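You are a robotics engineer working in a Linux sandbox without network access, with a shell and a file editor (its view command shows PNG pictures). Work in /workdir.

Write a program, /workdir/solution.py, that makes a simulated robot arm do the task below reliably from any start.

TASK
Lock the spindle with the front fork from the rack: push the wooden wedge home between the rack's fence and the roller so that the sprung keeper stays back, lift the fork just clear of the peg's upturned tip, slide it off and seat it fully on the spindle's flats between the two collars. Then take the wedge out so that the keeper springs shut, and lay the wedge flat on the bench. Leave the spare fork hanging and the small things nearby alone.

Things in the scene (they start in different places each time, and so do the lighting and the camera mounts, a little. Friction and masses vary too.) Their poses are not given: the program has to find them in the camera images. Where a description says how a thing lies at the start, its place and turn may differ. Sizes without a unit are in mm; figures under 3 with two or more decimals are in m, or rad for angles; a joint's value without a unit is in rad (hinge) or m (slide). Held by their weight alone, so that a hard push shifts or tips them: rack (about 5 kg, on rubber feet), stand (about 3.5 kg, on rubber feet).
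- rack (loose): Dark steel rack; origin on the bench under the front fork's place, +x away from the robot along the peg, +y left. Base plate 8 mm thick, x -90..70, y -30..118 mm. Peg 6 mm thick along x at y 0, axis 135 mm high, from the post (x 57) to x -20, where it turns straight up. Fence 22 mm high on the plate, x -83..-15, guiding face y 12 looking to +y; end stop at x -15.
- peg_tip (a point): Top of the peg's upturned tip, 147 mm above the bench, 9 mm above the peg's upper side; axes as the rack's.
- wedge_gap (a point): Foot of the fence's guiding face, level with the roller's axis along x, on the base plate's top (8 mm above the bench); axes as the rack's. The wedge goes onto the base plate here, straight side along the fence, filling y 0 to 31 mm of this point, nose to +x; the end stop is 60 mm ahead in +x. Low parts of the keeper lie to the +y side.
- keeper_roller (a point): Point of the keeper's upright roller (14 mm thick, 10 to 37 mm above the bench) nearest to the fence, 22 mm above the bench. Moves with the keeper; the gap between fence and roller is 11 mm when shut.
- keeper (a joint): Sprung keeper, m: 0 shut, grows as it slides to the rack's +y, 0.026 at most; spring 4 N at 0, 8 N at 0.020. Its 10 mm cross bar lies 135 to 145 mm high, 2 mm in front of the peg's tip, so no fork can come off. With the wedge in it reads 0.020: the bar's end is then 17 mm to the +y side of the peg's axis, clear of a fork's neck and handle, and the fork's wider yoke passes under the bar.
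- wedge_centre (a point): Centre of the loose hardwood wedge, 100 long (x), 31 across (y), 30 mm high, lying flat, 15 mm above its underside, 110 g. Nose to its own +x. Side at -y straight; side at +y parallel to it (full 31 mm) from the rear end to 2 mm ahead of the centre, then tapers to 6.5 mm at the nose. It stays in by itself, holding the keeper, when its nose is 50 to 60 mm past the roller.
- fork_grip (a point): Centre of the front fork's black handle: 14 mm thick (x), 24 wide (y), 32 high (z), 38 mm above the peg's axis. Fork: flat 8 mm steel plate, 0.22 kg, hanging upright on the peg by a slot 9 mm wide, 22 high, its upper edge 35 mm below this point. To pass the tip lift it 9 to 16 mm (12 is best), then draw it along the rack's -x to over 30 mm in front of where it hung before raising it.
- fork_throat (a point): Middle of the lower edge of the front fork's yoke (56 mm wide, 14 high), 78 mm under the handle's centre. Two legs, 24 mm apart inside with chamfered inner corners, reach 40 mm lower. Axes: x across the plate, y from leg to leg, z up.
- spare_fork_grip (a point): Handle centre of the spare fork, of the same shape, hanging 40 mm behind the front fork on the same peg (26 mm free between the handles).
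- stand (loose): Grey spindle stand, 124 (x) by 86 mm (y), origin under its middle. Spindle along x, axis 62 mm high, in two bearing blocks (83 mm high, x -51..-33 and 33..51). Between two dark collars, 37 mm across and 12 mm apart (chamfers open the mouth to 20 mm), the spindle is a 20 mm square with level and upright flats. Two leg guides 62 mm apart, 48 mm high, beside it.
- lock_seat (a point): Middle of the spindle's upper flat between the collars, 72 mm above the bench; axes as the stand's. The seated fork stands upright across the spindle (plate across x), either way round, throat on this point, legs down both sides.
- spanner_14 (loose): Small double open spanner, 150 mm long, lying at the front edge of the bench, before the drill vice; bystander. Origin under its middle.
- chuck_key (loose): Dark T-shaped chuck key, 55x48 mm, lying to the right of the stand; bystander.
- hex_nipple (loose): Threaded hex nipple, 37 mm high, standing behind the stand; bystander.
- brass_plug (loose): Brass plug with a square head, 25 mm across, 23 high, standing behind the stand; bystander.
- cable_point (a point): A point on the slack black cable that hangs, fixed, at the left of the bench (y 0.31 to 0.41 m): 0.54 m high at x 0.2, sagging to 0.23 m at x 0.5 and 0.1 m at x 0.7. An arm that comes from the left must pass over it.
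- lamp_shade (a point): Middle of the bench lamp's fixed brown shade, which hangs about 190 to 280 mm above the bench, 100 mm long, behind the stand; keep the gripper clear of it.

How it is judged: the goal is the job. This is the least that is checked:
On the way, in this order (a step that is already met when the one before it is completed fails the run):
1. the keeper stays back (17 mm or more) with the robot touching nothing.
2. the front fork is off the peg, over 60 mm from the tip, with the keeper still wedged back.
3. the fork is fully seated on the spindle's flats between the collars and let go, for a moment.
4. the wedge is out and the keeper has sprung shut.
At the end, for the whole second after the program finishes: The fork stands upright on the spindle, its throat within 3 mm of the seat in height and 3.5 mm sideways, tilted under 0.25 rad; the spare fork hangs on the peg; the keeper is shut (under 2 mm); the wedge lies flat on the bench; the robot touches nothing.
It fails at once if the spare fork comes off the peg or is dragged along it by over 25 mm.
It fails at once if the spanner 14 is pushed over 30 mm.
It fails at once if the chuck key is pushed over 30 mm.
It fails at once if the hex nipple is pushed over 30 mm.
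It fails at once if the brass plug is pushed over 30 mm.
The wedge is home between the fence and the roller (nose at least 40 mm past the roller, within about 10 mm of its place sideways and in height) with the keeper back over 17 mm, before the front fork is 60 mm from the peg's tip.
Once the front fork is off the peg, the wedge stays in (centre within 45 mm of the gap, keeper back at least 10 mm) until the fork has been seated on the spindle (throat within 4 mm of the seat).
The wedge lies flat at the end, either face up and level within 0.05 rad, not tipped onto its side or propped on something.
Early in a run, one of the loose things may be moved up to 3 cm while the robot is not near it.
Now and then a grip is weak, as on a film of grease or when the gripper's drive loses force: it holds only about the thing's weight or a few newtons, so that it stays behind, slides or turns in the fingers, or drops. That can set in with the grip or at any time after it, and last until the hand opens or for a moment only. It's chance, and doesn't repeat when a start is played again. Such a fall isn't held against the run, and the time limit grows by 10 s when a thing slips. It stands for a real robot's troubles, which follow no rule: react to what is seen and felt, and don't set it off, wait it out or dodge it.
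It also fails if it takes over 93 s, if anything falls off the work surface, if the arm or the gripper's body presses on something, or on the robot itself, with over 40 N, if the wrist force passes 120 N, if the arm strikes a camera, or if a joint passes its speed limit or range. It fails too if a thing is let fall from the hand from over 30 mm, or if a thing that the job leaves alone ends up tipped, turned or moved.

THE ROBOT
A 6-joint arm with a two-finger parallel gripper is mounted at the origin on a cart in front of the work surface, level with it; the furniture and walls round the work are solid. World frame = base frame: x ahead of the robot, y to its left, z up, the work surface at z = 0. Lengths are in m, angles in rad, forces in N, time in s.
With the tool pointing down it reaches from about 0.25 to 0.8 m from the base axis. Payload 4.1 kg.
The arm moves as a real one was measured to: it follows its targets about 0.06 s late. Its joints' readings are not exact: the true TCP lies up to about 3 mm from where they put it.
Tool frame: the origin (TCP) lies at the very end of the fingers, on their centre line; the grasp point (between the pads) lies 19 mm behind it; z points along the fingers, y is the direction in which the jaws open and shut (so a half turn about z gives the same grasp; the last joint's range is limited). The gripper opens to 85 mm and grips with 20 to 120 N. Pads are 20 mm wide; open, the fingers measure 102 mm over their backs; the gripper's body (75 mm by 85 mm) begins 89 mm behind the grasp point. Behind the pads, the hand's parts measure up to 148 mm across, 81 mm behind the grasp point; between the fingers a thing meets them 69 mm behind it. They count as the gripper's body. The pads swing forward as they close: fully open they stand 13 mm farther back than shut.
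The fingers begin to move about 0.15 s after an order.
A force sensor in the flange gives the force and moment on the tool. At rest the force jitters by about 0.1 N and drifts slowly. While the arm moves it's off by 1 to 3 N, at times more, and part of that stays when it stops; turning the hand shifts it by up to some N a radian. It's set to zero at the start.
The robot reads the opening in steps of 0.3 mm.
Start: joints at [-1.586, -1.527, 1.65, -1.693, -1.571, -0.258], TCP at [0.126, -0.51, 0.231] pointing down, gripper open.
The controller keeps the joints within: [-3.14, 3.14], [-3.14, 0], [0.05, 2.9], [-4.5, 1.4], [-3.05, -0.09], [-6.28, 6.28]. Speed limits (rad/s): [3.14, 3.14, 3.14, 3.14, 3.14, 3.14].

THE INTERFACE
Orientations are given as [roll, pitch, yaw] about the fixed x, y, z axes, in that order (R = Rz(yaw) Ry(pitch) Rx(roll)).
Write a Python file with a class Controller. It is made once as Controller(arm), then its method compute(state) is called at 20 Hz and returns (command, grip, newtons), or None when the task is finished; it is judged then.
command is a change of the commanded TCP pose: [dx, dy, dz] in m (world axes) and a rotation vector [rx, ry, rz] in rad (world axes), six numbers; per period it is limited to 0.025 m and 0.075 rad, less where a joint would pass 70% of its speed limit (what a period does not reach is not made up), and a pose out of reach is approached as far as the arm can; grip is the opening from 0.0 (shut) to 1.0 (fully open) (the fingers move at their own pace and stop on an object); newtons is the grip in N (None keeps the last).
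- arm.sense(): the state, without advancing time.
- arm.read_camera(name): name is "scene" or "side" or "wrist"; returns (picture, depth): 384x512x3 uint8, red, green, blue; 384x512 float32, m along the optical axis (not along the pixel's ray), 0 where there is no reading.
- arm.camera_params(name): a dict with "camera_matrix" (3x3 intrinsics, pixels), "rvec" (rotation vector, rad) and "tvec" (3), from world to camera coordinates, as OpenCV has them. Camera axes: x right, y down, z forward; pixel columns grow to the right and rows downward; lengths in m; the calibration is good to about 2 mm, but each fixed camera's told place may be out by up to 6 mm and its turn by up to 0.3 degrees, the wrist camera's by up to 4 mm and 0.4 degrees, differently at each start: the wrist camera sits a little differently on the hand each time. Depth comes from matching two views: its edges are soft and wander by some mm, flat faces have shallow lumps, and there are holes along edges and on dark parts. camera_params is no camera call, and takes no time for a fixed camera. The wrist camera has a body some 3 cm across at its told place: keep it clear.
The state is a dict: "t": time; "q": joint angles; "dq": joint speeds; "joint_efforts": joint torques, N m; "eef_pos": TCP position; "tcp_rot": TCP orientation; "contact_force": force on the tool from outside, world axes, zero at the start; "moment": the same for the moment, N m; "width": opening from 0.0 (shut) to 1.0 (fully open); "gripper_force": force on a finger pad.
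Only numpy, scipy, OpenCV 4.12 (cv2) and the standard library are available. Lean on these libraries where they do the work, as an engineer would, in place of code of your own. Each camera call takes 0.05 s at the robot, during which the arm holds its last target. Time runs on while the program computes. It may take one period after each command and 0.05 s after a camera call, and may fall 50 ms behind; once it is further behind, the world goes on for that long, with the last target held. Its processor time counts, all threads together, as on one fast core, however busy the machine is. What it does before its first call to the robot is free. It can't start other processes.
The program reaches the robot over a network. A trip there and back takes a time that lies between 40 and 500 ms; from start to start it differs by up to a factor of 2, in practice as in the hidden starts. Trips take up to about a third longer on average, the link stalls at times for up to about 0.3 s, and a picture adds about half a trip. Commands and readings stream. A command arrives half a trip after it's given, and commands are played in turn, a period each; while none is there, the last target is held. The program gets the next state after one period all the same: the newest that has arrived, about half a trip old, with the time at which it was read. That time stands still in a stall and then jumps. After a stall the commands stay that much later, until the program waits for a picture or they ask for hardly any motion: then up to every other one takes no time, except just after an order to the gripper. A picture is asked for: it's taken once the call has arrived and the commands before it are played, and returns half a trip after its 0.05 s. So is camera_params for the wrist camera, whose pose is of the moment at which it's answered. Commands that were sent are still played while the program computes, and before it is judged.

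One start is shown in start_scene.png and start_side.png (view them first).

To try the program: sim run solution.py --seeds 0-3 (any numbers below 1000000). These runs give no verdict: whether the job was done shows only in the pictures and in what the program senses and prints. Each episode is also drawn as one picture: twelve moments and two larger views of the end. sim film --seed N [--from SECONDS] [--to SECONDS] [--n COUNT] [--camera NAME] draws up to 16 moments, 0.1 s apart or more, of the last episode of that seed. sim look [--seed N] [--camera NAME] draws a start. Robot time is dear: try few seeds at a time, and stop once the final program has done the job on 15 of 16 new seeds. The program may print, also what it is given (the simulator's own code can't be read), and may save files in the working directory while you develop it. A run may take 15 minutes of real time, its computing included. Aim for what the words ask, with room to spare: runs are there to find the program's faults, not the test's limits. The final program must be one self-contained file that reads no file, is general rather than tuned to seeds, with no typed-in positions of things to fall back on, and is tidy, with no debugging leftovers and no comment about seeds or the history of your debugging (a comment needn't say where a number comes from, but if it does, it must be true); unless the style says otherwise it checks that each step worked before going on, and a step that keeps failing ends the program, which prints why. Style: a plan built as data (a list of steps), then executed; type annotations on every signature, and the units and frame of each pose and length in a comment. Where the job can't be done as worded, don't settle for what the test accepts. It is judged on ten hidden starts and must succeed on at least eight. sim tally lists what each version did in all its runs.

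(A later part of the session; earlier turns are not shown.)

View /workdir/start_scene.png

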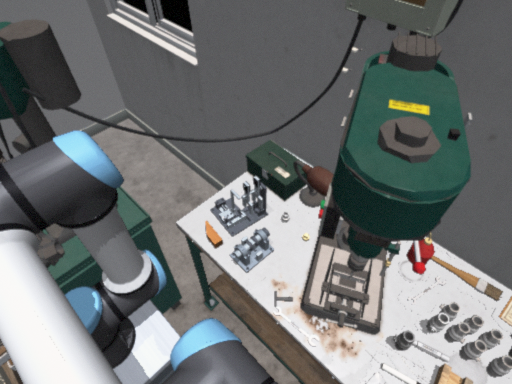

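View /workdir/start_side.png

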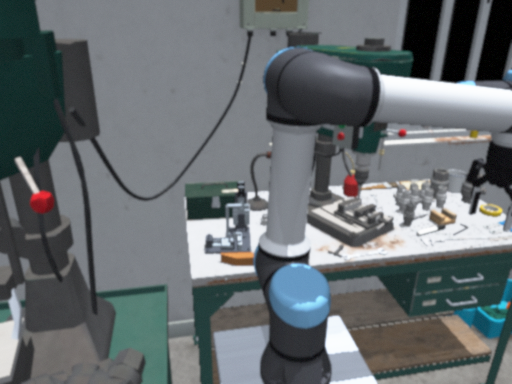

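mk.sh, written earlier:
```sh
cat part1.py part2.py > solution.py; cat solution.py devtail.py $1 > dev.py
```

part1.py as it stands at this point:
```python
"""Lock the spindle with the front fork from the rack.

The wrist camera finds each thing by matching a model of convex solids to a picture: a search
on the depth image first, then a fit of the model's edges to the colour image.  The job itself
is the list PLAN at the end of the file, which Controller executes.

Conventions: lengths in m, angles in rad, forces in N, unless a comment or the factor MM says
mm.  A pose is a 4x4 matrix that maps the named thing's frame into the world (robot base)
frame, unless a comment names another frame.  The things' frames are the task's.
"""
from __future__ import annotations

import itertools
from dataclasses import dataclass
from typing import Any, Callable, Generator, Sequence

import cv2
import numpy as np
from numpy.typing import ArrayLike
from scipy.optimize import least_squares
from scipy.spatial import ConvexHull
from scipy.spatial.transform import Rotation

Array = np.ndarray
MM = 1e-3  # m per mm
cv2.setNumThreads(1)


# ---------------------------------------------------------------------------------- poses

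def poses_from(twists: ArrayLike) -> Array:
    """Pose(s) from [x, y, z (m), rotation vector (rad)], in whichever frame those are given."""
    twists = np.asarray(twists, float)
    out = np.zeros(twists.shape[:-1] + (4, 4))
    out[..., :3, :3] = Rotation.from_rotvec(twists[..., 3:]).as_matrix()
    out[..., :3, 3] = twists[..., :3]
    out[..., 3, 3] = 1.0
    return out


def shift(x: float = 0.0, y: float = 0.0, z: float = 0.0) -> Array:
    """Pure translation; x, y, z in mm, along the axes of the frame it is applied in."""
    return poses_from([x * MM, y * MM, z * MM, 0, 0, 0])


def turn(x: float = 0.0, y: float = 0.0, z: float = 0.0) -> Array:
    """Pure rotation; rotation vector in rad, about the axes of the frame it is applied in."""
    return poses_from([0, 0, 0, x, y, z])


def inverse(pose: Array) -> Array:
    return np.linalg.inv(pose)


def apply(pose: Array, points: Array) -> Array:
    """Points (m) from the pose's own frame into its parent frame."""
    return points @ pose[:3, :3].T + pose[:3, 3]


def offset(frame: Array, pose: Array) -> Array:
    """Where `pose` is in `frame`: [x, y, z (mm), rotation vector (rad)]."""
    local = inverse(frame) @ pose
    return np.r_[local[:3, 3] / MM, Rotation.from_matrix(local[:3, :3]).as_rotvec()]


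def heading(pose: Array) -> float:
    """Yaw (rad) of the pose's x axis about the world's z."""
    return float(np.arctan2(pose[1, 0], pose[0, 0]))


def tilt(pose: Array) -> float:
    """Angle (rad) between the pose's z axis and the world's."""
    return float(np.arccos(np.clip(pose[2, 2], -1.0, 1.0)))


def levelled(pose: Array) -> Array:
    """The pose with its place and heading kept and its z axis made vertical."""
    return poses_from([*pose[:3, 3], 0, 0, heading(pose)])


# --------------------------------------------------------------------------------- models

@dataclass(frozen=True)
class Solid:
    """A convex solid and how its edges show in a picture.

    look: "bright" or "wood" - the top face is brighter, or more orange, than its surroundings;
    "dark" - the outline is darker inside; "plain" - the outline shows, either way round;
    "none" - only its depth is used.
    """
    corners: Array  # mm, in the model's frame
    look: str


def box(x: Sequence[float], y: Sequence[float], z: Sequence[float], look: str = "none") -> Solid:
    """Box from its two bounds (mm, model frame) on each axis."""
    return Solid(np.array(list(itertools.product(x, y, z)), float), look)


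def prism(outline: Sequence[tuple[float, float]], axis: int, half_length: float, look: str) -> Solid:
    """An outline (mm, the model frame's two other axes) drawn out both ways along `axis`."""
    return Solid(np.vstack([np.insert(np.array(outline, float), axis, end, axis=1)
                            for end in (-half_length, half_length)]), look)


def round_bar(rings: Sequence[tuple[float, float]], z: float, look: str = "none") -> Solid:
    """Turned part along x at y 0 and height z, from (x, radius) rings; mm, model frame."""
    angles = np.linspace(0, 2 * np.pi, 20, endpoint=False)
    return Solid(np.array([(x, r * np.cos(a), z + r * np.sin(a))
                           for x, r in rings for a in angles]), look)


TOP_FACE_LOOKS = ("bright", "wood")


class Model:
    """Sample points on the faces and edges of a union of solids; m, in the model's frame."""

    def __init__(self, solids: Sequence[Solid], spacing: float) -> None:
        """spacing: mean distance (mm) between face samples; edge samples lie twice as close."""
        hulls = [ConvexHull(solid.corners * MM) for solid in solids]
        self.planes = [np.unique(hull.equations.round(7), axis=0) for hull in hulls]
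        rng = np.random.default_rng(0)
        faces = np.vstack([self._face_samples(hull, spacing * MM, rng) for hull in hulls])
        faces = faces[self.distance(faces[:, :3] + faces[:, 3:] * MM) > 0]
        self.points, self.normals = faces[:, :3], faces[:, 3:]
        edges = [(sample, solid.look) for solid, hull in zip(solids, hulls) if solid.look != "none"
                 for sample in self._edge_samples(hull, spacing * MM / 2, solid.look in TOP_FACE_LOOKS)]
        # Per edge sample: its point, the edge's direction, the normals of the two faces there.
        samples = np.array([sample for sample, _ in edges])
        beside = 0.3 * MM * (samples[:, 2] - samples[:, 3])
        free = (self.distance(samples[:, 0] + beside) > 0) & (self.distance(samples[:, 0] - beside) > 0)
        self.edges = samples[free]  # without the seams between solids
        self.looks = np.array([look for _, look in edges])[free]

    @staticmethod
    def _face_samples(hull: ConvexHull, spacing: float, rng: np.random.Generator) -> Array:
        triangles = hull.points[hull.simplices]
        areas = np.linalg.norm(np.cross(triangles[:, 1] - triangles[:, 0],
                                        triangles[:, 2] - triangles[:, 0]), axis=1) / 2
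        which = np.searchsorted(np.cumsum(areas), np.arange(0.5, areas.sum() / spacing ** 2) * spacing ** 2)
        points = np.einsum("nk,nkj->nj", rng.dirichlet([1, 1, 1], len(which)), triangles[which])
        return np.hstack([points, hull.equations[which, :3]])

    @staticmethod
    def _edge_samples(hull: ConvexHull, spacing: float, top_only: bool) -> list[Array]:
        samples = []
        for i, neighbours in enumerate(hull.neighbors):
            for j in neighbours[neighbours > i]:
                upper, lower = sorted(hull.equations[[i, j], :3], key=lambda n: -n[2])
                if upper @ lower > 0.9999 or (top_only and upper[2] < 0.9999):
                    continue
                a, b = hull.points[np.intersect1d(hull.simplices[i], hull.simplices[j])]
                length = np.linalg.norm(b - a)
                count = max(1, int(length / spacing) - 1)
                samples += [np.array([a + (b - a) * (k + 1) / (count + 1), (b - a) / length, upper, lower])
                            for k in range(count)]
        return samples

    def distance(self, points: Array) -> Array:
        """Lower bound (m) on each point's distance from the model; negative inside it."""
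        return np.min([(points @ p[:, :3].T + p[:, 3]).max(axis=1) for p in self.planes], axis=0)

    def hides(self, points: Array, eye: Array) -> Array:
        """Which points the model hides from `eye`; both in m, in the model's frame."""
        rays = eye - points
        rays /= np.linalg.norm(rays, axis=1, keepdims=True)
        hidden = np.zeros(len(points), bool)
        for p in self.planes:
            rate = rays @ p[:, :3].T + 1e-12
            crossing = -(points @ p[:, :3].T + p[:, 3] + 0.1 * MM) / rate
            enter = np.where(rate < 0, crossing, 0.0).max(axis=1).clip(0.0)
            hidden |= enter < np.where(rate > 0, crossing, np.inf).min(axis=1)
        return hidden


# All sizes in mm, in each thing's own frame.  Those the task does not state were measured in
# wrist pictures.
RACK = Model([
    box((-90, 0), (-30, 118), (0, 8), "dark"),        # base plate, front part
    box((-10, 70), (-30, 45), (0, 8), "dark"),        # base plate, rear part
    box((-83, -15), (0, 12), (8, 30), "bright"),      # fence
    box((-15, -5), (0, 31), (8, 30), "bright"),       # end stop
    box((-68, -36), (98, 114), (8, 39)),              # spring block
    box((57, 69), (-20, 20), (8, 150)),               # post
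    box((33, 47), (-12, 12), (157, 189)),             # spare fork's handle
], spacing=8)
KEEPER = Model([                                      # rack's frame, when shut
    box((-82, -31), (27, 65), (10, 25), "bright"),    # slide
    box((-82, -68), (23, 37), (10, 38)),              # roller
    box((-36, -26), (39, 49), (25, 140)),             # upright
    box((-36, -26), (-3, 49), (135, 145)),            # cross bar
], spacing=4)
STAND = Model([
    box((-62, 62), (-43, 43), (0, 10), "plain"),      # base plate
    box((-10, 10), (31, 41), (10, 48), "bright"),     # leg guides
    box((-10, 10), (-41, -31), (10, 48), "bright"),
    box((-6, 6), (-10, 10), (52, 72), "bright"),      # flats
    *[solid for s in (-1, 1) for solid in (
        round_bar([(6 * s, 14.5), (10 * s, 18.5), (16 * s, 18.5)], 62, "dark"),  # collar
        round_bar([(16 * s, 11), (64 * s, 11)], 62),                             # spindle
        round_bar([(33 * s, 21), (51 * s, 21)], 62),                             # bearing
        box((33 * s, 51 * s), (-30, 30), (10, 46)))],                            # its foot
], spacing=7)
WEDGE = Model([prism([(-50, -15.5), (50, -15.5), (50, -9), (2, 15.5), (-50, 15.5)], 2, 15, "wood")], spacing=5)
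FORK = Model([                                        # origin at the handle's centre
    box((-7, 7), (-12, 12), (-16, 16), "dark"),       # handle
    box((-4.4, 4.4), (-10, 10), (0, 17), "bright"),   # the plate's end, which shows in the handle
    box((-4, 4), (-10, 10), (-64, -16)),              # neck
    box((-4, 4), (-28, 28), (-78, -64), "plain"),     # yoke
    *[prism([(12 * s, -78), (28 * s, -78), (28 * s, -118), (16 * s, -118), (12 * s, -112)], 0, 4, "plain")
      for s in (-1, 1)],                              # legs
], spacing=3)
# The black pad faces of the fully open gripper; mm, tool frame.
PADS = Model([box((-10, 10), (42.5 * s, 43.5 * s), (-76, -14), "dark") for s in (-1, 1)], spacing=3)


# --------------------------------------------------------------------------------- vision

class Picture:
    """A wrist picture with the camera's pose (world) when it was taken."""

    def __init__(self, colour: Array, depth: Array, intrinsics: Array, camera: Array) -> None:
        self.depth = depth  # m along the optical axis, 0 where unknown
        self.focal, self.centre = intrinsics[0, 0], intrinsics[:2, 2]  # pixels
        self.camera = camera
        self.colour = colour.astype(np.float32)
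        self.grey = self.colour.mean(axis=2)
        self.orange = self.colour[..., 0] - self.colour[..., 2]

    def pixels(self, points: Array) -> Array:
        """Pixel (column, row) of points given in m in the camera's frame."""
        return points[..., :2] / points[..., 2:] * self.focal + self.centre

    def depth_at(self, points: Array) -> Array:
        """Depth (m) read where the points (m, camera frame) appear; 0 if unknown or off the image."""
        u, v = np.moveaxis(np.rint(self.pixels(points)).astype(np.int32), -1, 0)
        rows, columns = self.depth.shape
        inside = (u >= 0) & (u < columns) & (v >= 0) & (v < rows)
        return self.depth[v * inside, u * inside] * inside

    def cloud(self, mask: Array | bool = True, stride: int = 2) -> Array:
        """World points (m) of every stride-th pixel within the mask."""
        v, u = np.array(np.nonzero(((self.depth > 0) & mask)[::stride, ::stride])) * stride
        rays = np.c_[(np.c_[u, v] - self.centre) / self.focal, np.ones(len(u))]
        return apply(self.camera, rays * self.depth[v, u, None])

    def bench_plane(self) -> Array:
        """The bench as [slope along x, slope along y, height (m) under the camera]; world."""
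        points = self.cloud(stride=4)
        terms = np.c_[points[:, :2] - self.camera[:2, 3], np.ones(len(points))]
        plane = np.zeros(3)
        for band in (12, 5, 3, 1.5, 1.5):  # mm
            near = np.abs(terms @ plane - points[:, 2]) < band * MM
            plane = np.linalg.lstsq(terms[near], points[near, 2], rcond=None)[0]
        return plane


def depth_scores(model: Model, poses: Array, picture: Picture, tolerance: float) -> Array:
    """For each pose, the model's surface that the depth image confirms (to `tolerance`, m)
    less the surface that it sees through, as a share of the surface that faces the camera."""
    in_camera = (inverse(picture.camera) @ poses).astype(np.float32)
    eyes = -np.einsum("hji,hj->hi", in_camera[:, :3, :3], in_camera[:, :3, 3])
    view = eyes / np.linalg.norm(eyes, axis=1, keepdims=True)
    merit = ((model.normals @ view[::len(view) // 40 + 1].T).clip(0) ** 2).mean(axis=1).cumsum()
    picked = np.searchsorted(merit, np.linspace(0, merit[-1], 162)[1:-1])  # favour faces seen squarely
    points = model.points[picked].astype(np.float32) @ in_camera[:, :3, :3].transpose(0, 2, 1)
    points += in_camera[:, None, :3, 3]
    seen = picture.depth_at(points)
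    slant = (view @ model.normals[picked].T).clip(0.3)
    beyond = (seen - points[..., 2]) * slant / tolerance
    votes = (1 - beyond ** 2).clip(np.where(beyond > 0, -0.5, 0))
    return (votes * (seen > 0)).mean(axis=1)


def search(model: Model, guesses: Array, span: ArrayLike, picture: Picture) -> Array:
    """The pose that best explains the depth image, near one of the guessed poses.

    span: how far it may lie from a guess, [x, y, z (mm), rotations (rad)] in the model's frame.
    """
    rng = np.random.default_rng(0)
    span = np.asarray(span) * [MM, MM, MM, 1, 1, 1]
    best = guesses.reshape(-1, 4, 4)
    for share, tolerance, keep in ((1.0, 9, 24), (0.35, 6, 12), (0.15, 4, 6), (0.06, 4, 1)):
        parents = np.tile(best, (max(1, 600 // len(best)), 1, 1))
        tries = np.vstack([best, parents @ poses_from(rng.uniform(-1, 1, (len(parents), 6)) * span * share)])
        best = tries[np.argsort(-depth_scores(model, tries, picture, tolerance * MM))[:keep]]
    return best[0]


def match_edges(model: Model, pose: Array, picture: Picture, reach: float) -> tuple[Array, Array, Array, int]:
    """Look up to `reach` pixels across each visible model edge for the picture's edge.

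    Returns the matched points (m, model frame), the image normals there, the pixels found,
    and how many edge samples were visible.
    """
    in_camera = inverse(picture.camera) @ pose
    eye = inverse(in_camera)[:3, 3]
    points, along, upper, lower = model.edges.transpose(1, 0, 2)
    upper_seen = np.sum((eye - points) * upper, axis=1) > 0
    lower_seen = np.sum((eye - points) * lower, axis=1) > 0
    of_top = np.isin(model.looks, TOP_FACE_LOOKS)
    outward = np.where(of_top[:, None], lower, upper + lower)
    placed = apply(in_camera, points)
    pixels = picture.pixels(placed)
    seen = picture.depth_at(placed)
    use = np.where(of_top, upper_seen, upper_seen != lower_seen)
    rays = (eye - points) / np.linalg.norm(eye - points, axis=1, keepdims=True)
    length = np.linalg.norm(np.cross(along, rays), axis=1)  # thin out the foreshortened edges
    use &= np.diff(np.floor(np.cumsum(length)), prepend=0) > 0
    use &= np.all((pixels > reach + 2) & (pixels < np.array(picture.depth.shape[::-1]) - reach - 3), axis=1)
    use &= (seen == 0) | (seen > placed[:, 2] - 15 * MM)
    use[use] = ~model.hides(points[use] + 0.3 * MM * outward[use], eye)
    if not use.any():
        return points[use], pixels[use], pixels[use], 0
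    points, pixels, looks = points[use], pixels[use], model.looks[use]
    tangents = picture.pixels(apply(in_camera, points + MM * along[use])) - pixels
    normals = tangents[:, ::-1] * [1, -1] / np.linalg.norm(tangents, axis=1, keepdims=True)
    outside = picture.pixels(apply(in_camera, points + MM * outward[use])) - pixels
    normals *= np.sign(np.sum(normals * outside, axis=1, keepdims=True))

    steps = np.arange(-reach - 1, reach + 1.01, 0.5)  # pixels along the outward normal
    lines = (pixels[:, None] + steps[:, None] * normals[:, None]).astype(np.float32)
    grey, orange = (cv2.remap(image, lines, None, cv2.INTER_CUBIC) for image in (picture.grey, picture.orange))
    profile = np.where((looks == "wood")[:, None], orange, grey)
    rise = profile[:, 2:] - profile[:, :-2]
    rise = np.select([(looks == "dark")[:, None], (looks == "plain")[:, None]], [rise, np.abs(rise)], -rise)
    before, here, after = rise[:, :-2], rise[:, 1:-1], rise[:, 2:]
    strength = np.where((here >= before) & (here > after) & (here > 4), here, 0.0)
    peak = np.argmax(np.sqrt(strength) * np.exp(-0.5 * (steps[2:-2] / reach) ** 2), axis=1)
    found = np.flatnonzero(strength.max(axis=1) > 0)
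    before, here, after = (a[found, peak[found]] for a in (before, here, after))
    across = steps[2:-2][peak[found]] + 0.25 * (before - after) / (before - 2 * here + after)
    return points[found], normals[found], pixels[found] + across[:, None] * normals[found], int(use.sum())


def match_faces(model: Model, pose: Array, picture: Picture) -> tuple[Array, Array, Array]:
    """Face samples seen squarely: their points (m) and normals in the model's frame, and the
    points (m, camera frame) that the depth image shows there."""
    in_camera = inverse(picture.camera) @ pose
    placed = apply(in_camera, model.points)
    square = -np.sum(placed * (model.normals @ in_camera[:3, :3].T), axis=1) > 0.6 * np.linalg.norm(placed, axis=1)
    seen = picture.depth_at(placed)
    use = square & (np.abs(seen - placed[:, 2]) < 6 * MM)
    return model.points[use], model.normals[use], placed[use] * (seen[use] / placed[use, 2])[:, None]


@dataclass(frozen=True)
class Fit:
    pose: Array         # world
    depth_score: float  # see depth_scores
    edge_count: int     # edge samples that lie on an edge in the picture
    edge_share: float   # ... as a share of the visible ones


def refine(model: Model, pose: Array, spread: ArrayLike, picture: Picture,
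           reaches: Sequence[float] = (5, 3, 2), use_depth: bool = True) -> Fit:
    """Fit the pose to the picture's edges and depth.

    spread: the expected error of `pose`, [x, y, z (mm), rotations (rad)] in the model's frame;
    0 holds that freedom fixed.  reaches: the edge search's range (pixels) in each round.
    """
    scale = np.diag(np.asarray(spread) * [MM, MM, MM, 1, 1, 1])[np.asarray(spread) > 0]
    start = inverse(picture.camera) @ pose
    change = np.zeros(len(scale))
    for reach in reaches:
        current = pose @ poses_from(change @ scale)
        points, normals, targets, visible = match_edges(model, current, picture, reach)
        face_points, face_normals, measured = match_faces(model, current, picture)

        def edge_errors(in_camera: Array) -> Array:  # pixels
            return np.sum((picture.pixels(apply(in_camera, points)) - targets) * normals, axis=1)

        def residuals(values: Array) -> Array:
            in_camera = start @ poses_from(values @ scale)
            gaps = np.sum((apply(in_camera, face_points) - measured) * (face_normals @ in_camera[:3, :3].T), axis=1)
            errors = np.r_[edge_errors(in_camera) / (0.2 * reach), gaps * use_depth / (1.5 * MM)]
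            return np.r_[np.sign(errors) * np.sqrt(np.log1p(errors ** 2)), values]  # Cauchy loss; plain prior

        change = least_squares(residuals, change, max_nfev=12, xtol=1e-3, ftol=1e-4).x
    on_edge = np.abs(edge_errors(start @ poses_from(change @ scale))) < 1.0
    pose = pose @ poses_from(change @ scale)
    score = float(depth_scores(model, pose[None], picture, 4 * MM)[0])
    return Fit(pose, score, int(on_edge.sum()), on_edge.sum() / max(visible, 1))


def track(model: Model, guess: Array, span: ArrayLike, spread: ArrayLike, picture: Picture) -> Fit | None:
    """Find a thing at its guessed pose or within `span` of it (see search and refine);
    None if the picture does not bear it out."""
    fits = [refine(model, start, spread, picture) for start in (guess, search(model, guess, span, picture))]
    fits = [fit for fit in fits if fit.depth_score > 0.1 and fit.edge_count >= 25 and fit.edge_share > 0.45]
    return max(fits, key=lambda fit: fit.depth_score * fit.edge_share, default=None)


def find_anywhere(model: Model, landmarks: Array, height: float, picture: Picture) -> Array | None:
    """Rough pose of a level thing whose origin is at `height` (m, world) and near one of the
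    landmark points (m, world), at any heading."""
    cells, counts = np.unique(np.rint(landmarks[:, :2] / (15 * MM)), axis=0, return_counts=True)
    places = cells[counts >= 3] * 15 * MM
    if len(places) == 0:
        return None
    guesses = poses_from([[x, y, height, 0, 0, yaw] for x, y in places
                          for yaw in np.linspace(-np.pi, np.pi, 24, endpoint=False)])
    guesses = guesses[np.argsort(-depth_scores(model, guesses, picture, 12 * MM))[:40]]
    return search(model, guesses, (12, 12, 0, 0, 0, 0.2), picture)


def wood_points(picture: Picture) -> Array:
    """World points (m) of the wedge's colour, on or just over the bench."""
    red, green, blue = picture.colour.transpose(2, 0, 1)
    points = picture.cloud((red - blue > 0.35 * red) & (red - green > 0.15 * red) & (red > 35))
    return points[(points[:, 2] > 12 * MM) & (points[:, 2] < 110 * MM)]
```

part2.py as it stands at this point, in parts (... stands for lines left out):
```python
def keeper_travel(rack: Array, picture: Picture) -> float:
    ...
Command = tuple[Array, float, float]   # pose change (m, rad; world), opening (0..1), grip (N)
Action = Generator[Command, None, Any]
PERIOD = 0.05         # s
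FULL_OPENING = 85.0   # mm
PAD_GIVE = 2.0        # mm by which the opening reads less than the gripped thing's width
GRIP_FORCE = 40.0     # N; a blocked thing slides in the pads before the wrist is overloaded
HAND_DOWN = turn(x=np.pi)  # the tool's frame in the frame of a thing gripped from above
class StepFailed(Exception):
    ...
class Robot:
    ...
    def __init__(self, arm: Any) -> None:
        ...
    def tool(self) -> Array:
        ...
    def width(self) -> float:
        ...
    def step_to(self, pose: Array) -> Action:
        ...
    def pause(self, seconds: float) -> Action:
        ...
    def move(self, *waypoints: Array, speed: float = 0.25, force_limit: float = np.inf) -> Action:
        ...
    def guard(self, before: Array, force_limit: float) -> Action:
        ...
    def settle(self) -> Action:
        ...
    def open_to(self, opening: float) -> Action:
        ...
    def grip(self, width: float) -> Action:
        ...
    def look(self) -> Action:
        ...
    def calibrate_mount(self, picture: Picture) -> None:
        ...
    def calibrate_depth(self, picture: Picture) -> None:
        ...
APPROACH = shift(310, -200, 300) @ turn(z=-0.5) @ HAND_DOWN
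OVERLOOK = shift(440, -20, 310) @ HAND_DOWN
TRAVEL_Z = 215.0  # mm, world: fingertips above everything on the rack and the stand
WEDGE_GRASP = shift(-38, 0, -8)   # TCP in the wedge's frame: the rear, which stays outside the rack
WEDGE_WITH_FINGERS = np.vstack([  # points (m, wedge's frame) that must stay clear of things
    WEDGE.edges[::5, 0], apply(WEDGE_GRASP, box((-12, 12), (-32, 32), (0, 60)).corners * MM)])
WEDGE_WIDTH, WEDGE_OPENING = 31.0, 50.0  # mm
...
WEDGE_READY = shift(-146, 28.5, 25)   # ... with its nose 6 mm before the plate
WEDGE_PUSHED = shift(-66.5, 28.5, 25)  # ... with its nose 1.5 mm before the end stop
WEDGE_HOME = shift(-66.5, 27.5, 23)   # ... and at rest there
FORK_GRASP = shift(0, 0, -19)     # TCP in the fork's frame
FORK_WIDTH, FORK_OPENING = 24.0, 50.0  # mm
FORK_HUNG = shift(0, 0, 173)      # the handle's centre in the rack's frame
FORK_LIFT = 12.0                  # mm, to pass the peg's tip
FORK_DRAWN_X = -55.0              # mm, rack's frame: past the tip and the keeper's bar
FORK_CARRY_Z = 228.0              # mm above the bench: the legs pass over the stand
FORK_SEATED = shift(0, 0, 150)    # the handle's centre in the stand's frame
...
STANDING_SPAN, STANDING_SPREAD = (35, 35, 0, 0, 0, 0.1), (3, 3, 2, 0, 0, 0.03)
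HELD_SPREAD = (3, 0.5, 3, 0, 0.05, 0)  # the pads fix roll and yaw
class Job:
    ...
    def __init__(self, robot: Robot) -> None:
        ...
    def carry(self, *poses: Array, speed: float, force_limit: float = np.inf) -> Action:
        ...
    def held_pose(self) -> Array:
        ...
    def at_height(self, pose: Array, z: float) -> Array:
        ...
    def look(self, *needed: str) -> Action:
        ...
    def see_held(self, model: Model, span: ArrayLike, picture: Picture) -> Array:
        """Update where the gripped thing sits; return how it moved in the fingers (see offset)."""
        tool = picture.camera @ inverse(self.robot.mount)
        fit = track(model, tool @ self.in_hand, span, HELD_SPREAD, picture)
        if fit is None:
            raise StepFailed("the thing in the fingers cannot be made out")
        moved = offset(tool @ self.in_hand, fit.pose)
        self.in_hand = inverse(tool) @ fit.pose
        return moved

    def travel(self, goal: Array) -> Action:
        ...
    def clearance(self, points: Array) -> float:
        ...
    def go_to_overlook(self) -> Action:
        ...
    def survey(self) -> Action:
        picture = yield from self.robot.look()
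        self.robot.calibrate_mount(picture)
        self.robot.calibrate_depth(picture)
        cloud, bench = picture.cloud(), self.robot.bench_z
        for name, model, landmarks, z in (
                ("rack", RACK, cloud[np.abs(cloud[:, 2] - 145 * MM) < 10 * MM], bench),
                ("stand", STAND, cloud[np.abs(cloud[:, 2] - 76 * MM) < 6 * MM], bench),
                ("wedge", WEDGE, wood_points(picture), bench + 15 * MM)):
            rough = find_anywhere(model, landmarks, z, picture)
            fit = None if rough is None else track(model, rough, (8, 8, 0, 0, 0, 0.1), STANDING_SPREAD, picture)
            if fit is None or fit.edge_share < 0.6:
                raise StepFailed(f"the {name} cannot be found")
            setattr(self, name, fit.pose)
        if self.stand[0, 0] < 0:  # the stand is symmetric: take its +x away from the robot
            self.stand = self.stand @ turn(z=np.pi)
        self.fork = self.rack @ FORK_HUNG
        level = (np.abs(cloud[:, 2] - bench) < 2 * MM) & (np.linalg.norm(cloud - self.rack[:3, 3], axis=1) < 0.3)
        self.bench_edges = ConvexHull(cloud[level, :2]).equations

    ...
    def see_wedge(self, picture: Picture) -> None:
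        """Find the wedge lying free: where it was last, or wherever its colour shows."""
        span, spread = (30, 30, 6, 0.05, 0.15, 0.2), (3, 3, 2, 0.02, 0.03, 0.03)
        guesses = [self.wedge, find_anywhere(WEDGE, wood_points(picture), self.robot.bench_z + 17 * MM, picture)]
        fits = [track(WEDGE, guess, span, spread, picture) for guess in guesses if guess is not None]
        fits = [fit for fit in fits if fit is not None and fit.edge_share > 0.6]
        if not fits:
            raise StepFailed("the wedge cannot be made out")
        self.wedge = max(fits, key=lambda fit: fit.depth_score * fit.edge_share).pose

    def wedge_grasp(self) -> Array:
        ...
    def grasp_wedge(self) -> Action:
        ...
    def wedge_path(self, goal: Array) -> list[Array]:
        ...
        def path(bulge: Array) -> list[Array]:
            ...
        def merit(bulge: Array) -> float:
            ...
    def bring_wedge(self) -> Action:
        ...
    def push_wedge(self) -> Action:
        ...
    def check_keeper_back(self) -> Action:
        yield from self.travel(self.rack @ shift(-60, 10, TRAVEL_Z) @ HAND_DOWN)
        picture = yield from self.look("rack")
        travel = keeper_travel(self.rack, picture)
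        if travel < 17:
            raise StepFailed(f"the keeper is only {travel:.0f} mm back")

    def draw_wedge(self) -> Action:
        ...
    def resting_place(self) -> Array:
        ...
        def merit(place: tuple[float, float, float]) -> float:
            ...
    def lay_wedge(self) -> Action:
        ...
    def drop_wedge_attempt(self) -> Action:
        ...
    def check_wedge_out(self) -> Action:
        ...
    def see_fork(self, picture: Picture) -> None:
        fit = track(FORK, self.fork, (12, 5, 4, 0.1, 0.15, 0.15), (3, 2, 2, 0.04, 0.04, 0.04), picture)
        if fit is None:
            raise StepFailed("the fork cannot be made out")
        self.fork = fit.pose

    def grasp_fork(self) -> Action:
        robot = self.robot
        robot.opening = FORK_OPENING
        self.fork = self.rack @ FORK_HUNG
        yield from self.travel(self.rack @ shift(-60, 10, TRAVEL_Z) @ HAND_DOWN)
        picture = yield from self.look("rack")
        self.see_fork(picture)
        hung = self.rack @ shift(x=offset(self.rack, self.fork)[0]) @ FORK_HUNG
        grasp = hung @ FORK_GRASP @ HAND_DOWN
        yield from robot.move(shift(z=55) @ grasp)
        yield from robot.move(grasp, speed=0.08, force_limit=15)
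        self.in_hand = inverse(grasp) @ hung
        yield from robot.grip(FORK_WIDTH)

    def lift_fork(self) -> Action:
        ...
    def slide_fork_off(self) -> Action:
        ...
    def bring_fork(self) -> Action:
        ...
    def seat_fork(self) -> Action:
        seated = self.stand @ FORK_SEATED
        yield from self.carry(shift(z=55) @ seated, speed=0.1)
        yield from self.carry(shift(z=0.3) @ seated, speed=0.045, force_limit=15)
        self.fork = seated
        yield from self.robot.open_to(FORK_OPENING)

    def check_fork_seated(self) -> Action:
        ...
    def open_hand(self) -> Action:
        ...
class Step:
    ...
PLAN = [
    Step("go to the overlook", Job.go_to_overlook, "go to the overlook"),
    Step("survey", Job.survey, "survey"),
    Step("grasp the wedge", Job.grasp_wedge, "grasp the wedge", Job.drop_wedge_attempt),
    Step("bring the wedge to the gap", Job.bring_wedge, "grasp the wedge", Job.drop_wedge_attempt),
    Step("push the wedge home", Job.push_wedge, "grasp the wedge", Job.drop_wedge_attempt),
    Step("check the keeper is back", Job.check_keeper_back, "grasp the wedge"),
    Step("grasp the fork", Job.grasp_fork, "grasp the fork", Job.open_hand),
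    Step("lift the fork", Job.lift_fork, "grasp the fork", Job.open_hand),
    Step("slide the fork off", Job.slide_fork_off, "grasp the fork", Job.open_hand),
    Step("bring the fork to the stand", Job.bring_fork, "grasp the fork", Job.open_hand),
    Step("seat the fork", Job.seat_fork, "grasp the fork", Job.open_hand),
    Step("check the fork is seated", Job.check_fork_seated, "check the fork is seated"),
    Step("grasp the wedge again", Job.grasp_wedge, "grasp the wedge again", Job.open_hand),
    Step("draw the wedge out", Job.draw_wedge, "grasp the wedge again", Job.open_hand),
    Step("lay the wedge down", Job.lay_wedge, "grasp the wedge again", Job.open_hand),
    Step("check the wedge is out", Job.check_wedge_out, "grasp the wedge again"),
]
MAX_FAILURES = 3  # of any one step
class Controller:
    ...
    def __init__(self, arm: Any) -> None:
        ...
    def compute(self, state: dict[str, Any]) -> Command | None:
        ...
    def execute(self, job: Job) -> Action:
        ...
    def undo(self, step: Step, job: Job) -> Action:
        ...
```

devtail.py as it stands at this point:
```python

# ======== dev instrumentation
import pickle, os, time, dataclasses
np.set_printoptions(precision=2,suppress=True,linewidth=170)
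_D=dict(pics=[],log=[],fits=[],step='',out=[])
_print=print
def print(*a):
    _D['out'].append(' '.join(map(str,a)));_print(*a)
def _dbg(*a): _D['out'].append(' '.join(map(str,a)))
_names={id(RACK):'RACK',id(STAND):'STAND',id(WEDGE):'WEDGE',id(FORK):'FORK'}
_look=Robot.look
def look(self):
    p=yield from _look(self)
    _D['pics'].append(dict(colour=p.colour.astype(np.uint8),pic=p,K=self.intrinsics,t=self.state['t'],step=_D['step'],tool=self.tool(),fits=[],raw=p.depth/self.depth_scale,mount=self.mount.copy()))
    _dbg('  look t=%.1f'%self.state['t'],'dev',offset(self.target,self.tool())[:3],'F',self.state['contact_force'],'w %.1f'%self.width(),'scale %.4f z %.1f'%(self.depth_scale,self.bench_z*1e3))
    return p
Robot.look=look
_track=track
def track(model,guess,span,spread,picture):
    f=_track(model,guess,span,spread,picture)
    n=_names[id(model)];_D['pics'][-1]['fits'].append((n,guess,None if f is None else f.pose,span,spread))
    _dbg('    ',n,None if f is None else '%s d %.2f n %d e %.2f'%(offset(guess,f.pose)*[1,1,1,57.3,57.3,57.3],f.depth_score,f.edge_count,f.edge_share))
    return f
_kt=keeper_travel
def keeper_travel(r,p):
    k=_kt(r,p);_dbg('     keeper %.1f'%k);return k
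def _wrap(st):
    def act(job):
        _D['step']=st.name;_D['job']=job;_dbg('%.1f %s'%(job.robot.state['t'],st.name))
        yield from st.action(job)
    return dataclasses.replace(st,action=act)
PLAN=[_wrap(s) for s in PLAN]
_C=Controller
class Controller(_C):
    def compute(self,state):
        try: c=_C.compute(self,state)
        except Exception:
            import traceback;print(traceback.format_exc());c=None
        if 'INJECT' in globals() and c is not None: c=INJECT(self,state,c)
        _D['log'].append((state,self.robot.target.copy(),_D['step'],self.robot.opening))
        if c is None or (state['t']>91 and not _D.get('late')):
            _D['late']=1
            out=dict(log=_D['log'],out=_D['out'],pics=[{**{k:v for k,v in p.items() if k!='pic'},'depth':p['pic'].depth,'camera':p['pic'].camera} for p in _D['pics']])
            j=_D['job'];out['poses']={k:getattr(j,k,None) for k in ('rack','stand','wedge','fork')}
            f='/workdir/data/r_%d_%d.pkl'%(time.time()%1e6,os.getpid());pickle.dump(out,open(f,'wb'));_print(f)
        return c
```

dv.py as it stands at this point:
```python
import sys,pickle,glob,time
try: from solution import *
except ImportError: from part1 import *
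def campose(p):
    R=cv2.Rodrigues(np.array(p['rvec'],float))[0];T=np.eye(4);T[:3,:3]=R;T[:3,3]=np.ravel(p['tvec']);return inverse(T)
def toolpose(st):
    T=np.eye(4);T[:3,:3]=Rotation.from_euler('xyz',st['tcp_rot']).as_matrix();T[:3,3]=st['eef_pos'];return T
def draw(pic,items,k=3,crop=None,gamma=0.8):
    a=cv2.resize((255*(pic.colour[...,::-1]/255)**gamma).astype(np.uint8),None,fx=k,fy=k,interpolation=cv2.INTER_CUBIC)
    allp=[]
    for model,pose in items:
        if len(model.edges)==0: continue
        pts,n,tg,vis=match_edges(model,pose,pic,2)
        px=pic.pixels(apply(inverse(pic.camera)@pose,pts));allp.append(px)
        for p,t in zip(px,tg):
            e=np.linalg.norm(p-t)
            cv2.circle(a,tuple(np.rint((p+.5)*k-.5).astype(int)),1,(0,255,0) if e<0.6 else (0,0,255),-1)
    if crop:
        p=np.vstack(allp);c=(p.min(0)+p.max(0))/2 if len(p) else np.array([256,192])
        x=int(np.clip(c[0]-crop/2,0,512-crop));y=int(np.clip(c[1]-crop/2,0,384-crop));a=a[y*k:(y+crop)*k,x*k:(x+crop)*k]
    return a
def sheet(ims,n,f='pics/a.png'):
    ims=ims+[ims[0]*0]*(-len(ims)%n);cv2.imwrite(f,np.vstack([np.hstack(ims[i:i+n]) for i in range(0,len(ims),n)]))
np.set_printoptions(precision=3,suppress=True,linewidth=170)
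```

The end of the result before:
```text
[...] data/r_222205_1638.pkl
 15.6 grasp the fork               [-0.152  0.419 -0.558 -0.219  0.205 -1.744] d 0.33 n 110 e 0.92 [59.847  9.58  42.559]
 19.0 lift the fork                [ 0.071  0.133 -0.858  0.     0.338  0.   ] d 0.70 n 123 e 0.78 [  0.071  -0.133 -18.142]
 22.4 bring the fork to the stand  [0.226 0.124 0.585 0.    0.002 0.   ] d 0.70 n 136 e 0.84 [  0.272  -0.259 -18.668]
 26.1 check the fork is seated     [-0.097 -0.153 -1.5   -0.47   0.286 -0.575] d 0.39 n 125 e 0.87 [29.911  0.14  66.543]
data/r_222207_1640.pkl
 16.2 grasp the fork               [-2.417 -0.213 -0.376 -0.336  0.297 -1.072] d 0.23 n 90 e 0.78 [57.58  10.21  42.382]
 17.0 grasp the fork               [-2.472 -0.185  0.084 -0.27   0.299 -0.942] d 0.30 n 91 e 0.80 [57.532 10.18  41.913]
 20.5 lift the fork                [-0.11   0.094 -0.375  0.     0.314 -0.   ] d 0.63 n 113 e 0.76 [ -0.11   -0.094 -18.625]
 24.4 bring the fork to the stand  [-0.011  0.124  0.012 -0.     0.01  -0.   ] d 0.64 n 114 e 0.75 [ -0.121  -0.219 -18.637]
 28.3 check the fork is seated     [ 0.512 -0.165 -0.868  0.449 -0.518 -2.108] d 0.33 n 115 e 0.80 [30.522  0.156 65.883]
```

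```bash
cd /workdir; python3 - <<'E'
s=open('part1.py').read()
def rep(a,b):
    global s
    assert a in s,a
    s=s.replace(a,b)
rep('''        self.colour = colour.astype(np.float32)
        self.grey = self.colour.mean(axis=2)
        self.orange = self.colour[..., 0] - self.colour[..., 2]
''','''        red, green, blue = colour.astype(np.float32).transpose(2, 0, 1)
        self.grey = (red + green + blue) / 3
        self.orange = red - blue
        self.wood = (red - blue > 0.28 * red) & (red - green > 0.1 * red) & (red > 30)
''')
a=s.index("    def depth_at(");b=s.index("    def cloud(")
s=s[:a]+'''    def sample(self, image: Array, points: Array) -> Array:
        """The image's values where the points (m, camera frame) appear; 0 off the image."""
        u, v = np.moveaxis(np.rint(self.pixels(points)).astype(np.int32), -1, 0)
        inside = (u >= 0) & (u < image.shape[1]) & (v >= 0) & (v < image.shape[0])
        return image[v * inside, u * inside] * inside

'''+s[b:]
s=s.replace("picture.depth_at(","picture.sample(picture.depth, ")
rep('''    return (votes * (seen > 0))''','''    if "wood" in model.looks:
        votes[(beyond > -1) & ~picture.sample(picture.wood, points)] = -0.5
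    return (votes * (seen > 0))''')
a=s.index("def find_anywhere(")
s=s[:a]+'''def find_anywhere(model: Model, landmarks: Array, height: float, picture: Picture) -> Array | None:
    """Rough pose of a level thing whose origin is at `height` (m, world) and near one of the
    landmark points (m, world), at any heading."""
    cells, counts = np.unique(np.rint(landmarks[:, :2] / (15 * MM)), axis=0, return_counts=True)
    places = cells[counts >= 3] * 15 * MM
    if len(places) == 0:
        return None
    guesses = poses_from([[x, y, height, 0, 0, yaw] for x, y in places
                          for yaw in np.linspace(-np.pi, np.pi, 24, endpoint=False)])
    guesses = guesses[np.argsort(-depth_scores(model, guesses, picture, 12 * MM))[:40]]
    return search(model, guesses, (12, 12, 0, 0, 0, 0.2), picture)


def find_wedge(picture: Picture) -> Array | None:
    """Rough pose of the wedge, wherever its colour shows over the bench."""
    points = picture.cloud(picture.wood)
    points = points[(points[:, 2] > 15 * MM) & (points[:, 2] < 90 * MM)]
    if len(points) == 0:
        return None
    return find_anywhere(WEDGE, points, np.percentile(points[:, 2], 65) - 15 * MM, picture)
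'''
open('part1.py','w').write(s)

s=open('part2.py').read()
rep('''        for name, model, landmarks, z in (
                ("rack", RACK, cloud[np.abs(cloud[:, 2] - 145 * MM) < 10 * MM], bench),
                ("stand", STAND, cloud[np.abs(cloud[:, 2] - 76 * MM) < 6 * MM], bench),
                ("wedge", WEDGE, wood_points(picture), bench + 15 * MM)):
            rough = find_anywhere(model, landmarks, z, picture)
''','''        peg_high, spindle_high = (cloud[np.abs(cloud[:, 2] - z * MM) < 8 * MM] for z in (143, 76))
        for name, model, rough in (("rack", RACK, find_anywhere(RACK, peg_high, bench, picture)),
                                   ("stand", STAND, find_anywhere(STAND, spindle_high, bench, picture)),
                                   ("wedge", WEDGE, find_wedge(picture))):
''')
rep("if fit is None or fit.edge_share < 0.6:","if fit is None:")
rep("find_anywhere(WEDGE, wood_points(picture), self.robot.bench_z + 17 * MM, picture)]","find_wedge(picture)]")
rep("fits = [fit for fit in fits if fit is not None and fit.edge_share > 0.6]","fits = [fit for fit in fits if fit is not None]")
rep("(3, 3, 2, 0.02, 0.03, 0.03)","(3, 3, 2, 0.005, 0.03, 0.03)")
rep('''        yield from self.carry(shift(z=0.3) @ seated, speed=0.045, force_limit=15)
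''','''        free = self.robot.state["contact_force"][2]
        yield from self.carry(shift(z=-0.5) @ seated, speed=0.045, force_limit=20)
        for _ in range(3):
            if self.robot.state["contact_force"][2] - free > 4:
                break
            yield from self.carry(shift(z=-0.8) @ self.held_pose(), speed=0.02)
            yield from self.robot.look()
''')
s=s.replace("shift(-60, 10, TRAVEL_Z)","shift(-90, 15, TRAVEL_Z)")
open('part2.py','w').write(s)
s=open('devtail.py').read()
rep("colour=p.colour.astype(np.uint8)","colour=p.colour")
rep("_look=Robot.look","""_pi=Picture.__init__
def _init(self,colour,*a): _pi(self,colour,*a);self.colour=colour
Picture.__init__=_init
_look=Robot.look""")
open('devtail.py','w').write(s)
s=open('dv.py').read()
rep("def campose","""_pi=Picture.__init__
def _init(self,colour,*a): _pi(self,colour,*a);self.colour=colour.astype(np.float32)
Picture.__init__=_init
def campose""")
open('dv.py','w').write(s)
E
sh mk.sh; sim run dev.py --seeds 4-11 | grep -v drawn
```

```text
seed 4: ran (46.87 s, 2.42 s of it while the program computed)
  peaks (forces smoothed over 0.04 s; joint_speed as a share of its limit): {'wrist_N': 14.93, 'joint_speed': 0.33}
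  printed:
    10.1 s: 'bring the wedge to the gap' failed: the wedge has slipped in the fingers
    45.1 s: the spindle is locked and the wedge is on the bench.
    /workdir/data/r_222416_1795.pkl
seed 5: ran (40.33 s, 2.12 s of it while the program computed)
  peaks (forces smoothed over 0.04 s; joint_speed as a share of its limit): {'wrist_N': 15.8, 'joint_speed': 0.38}
  printed:
    2.6 s: 'survey' failed: the rack cannot be found
    38.6 s: the spindle is locked and the wedge is on the bench.
    /workdir/data/r_222401_1796.pkl
seed 6: ran (48.05 s, 2.34 s of it while the program computed)
  peaks (forces smoothed over 0.04 s; joint_speed as a share of its limit): {'wrist_N': 65.49, 'joint_speed': 0.38}
  printed:
    10.1 s: 'bring the wedge to the gap' failed: the wedge has slipped in the fingers
    12.4 s: while undoing 'bring the wedge to the gap': the way is blocked (68 N)
    46.4 s: the spindle is locked and the wedge is on the bench.
    /workdir/data/r_222419_1794.pkl
seed 7: ran (39.37 s, 1.91 s of it while the program computed)
  peaks (forces smoothed over 0.04 s; joint_speed as a share of its limit): {'wrist_N': 16.59, 'joint_speed': 0.36}
  printed:
    37.7 s: the spindle is locked and the wedge is on the bench.
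    /workdir/data/r_222401_1798.pkl
seed 8: ran (38.2 s, 1.93 s of it while the program computed)
  peaks (forces smoothed over 0.04 s; joint_speed as a share of its limit): {'wrist_N': 14.13, 'joint_speed': 0.37}
  printed:
    36.5 s: the spindle is locked and the wedge is on the bench.
    /workdir/data/r_222450_1840.pkl
seed 9: stopped at 53.30 s: the program stopped with an error, or used up its computing time (53.3 s, 2.88 s of it while the program computed)
  peaks (forces smoothed over 0.04 s; joint_speed as a share of its limit): {'wrist_N': 16.05, 'joint_speed': 0.32}
  printed:
    Traceback (most recent call last):
      File "/workdir/dev.py", line 988, in compute
        f='/workdir/data/r_%d_%d.pkl'%(time.time()%1e6,os.getpid());pickle.dump(out,open(f,'wb'));_print(f)
                                                                    ~~~~~~~~~~~^^^^^^^^^^^^^^^^^^
    OSError: [Errno 27] File too large
    36.9 s: 'check the wedge is out' failed: the wedge does not lie flat on the bench
    45.1 s: 'check the wedge is out' failed: the wedge does not lie flat on the bench
    53.2 s: 'check the wedge is out' failed: the wedge does not lie flat on the bench
    Giving up: 'check the wedge is out' failed 3 times.
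seed 10: ran (40.26 s, 1.83 s of it while the program computed)
  peaks (forces smoothed over 0.04 s; joint_speed as a share of its limit): {'wrist_N': 17.76, 'joint_speed': 0.37}
  printed:
    38.6 s: the spindle is locked and the wedge is on the bench.
    /workdir/data/r_222465_1858.pkl
seed 11: stopped at 55.16 s: the program stopped with an error, or used up its computing time (55.16 s, 2.73 s of it while the program computed)
  peaks (forces smoothed over 0.04 s; joint_speed as a share of its limit): {'wrist_N': 14.49, 'joint_speed': 0.37}
  printed:
    Traceback (most recent call last):
      File "/workdir/dev.py", line 988, in compute
        f='/workdir/data/r_%d_%d.pkl'%(time.time()%1e6,os.getpid());pickle.dump(out,open(f,'wb'));_print(f)
                                                                    ~~~~~~~~~~~^^^^^^^^^^^^^^^^^^
    OSError: [Errno 27] File too large
    39.1 s: 'check the wedge is out' failed: the wedge does not lie flat on the bench
    47.0 s: 'check the wedge is out' failed: the wedge does not lie flat on the bench
    55.1 s: 'check the wedge is out' failed: the wedge does not lie flat on the bench
    Giving up: 'check the wedge is out' failed 3 times.
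8 run
```

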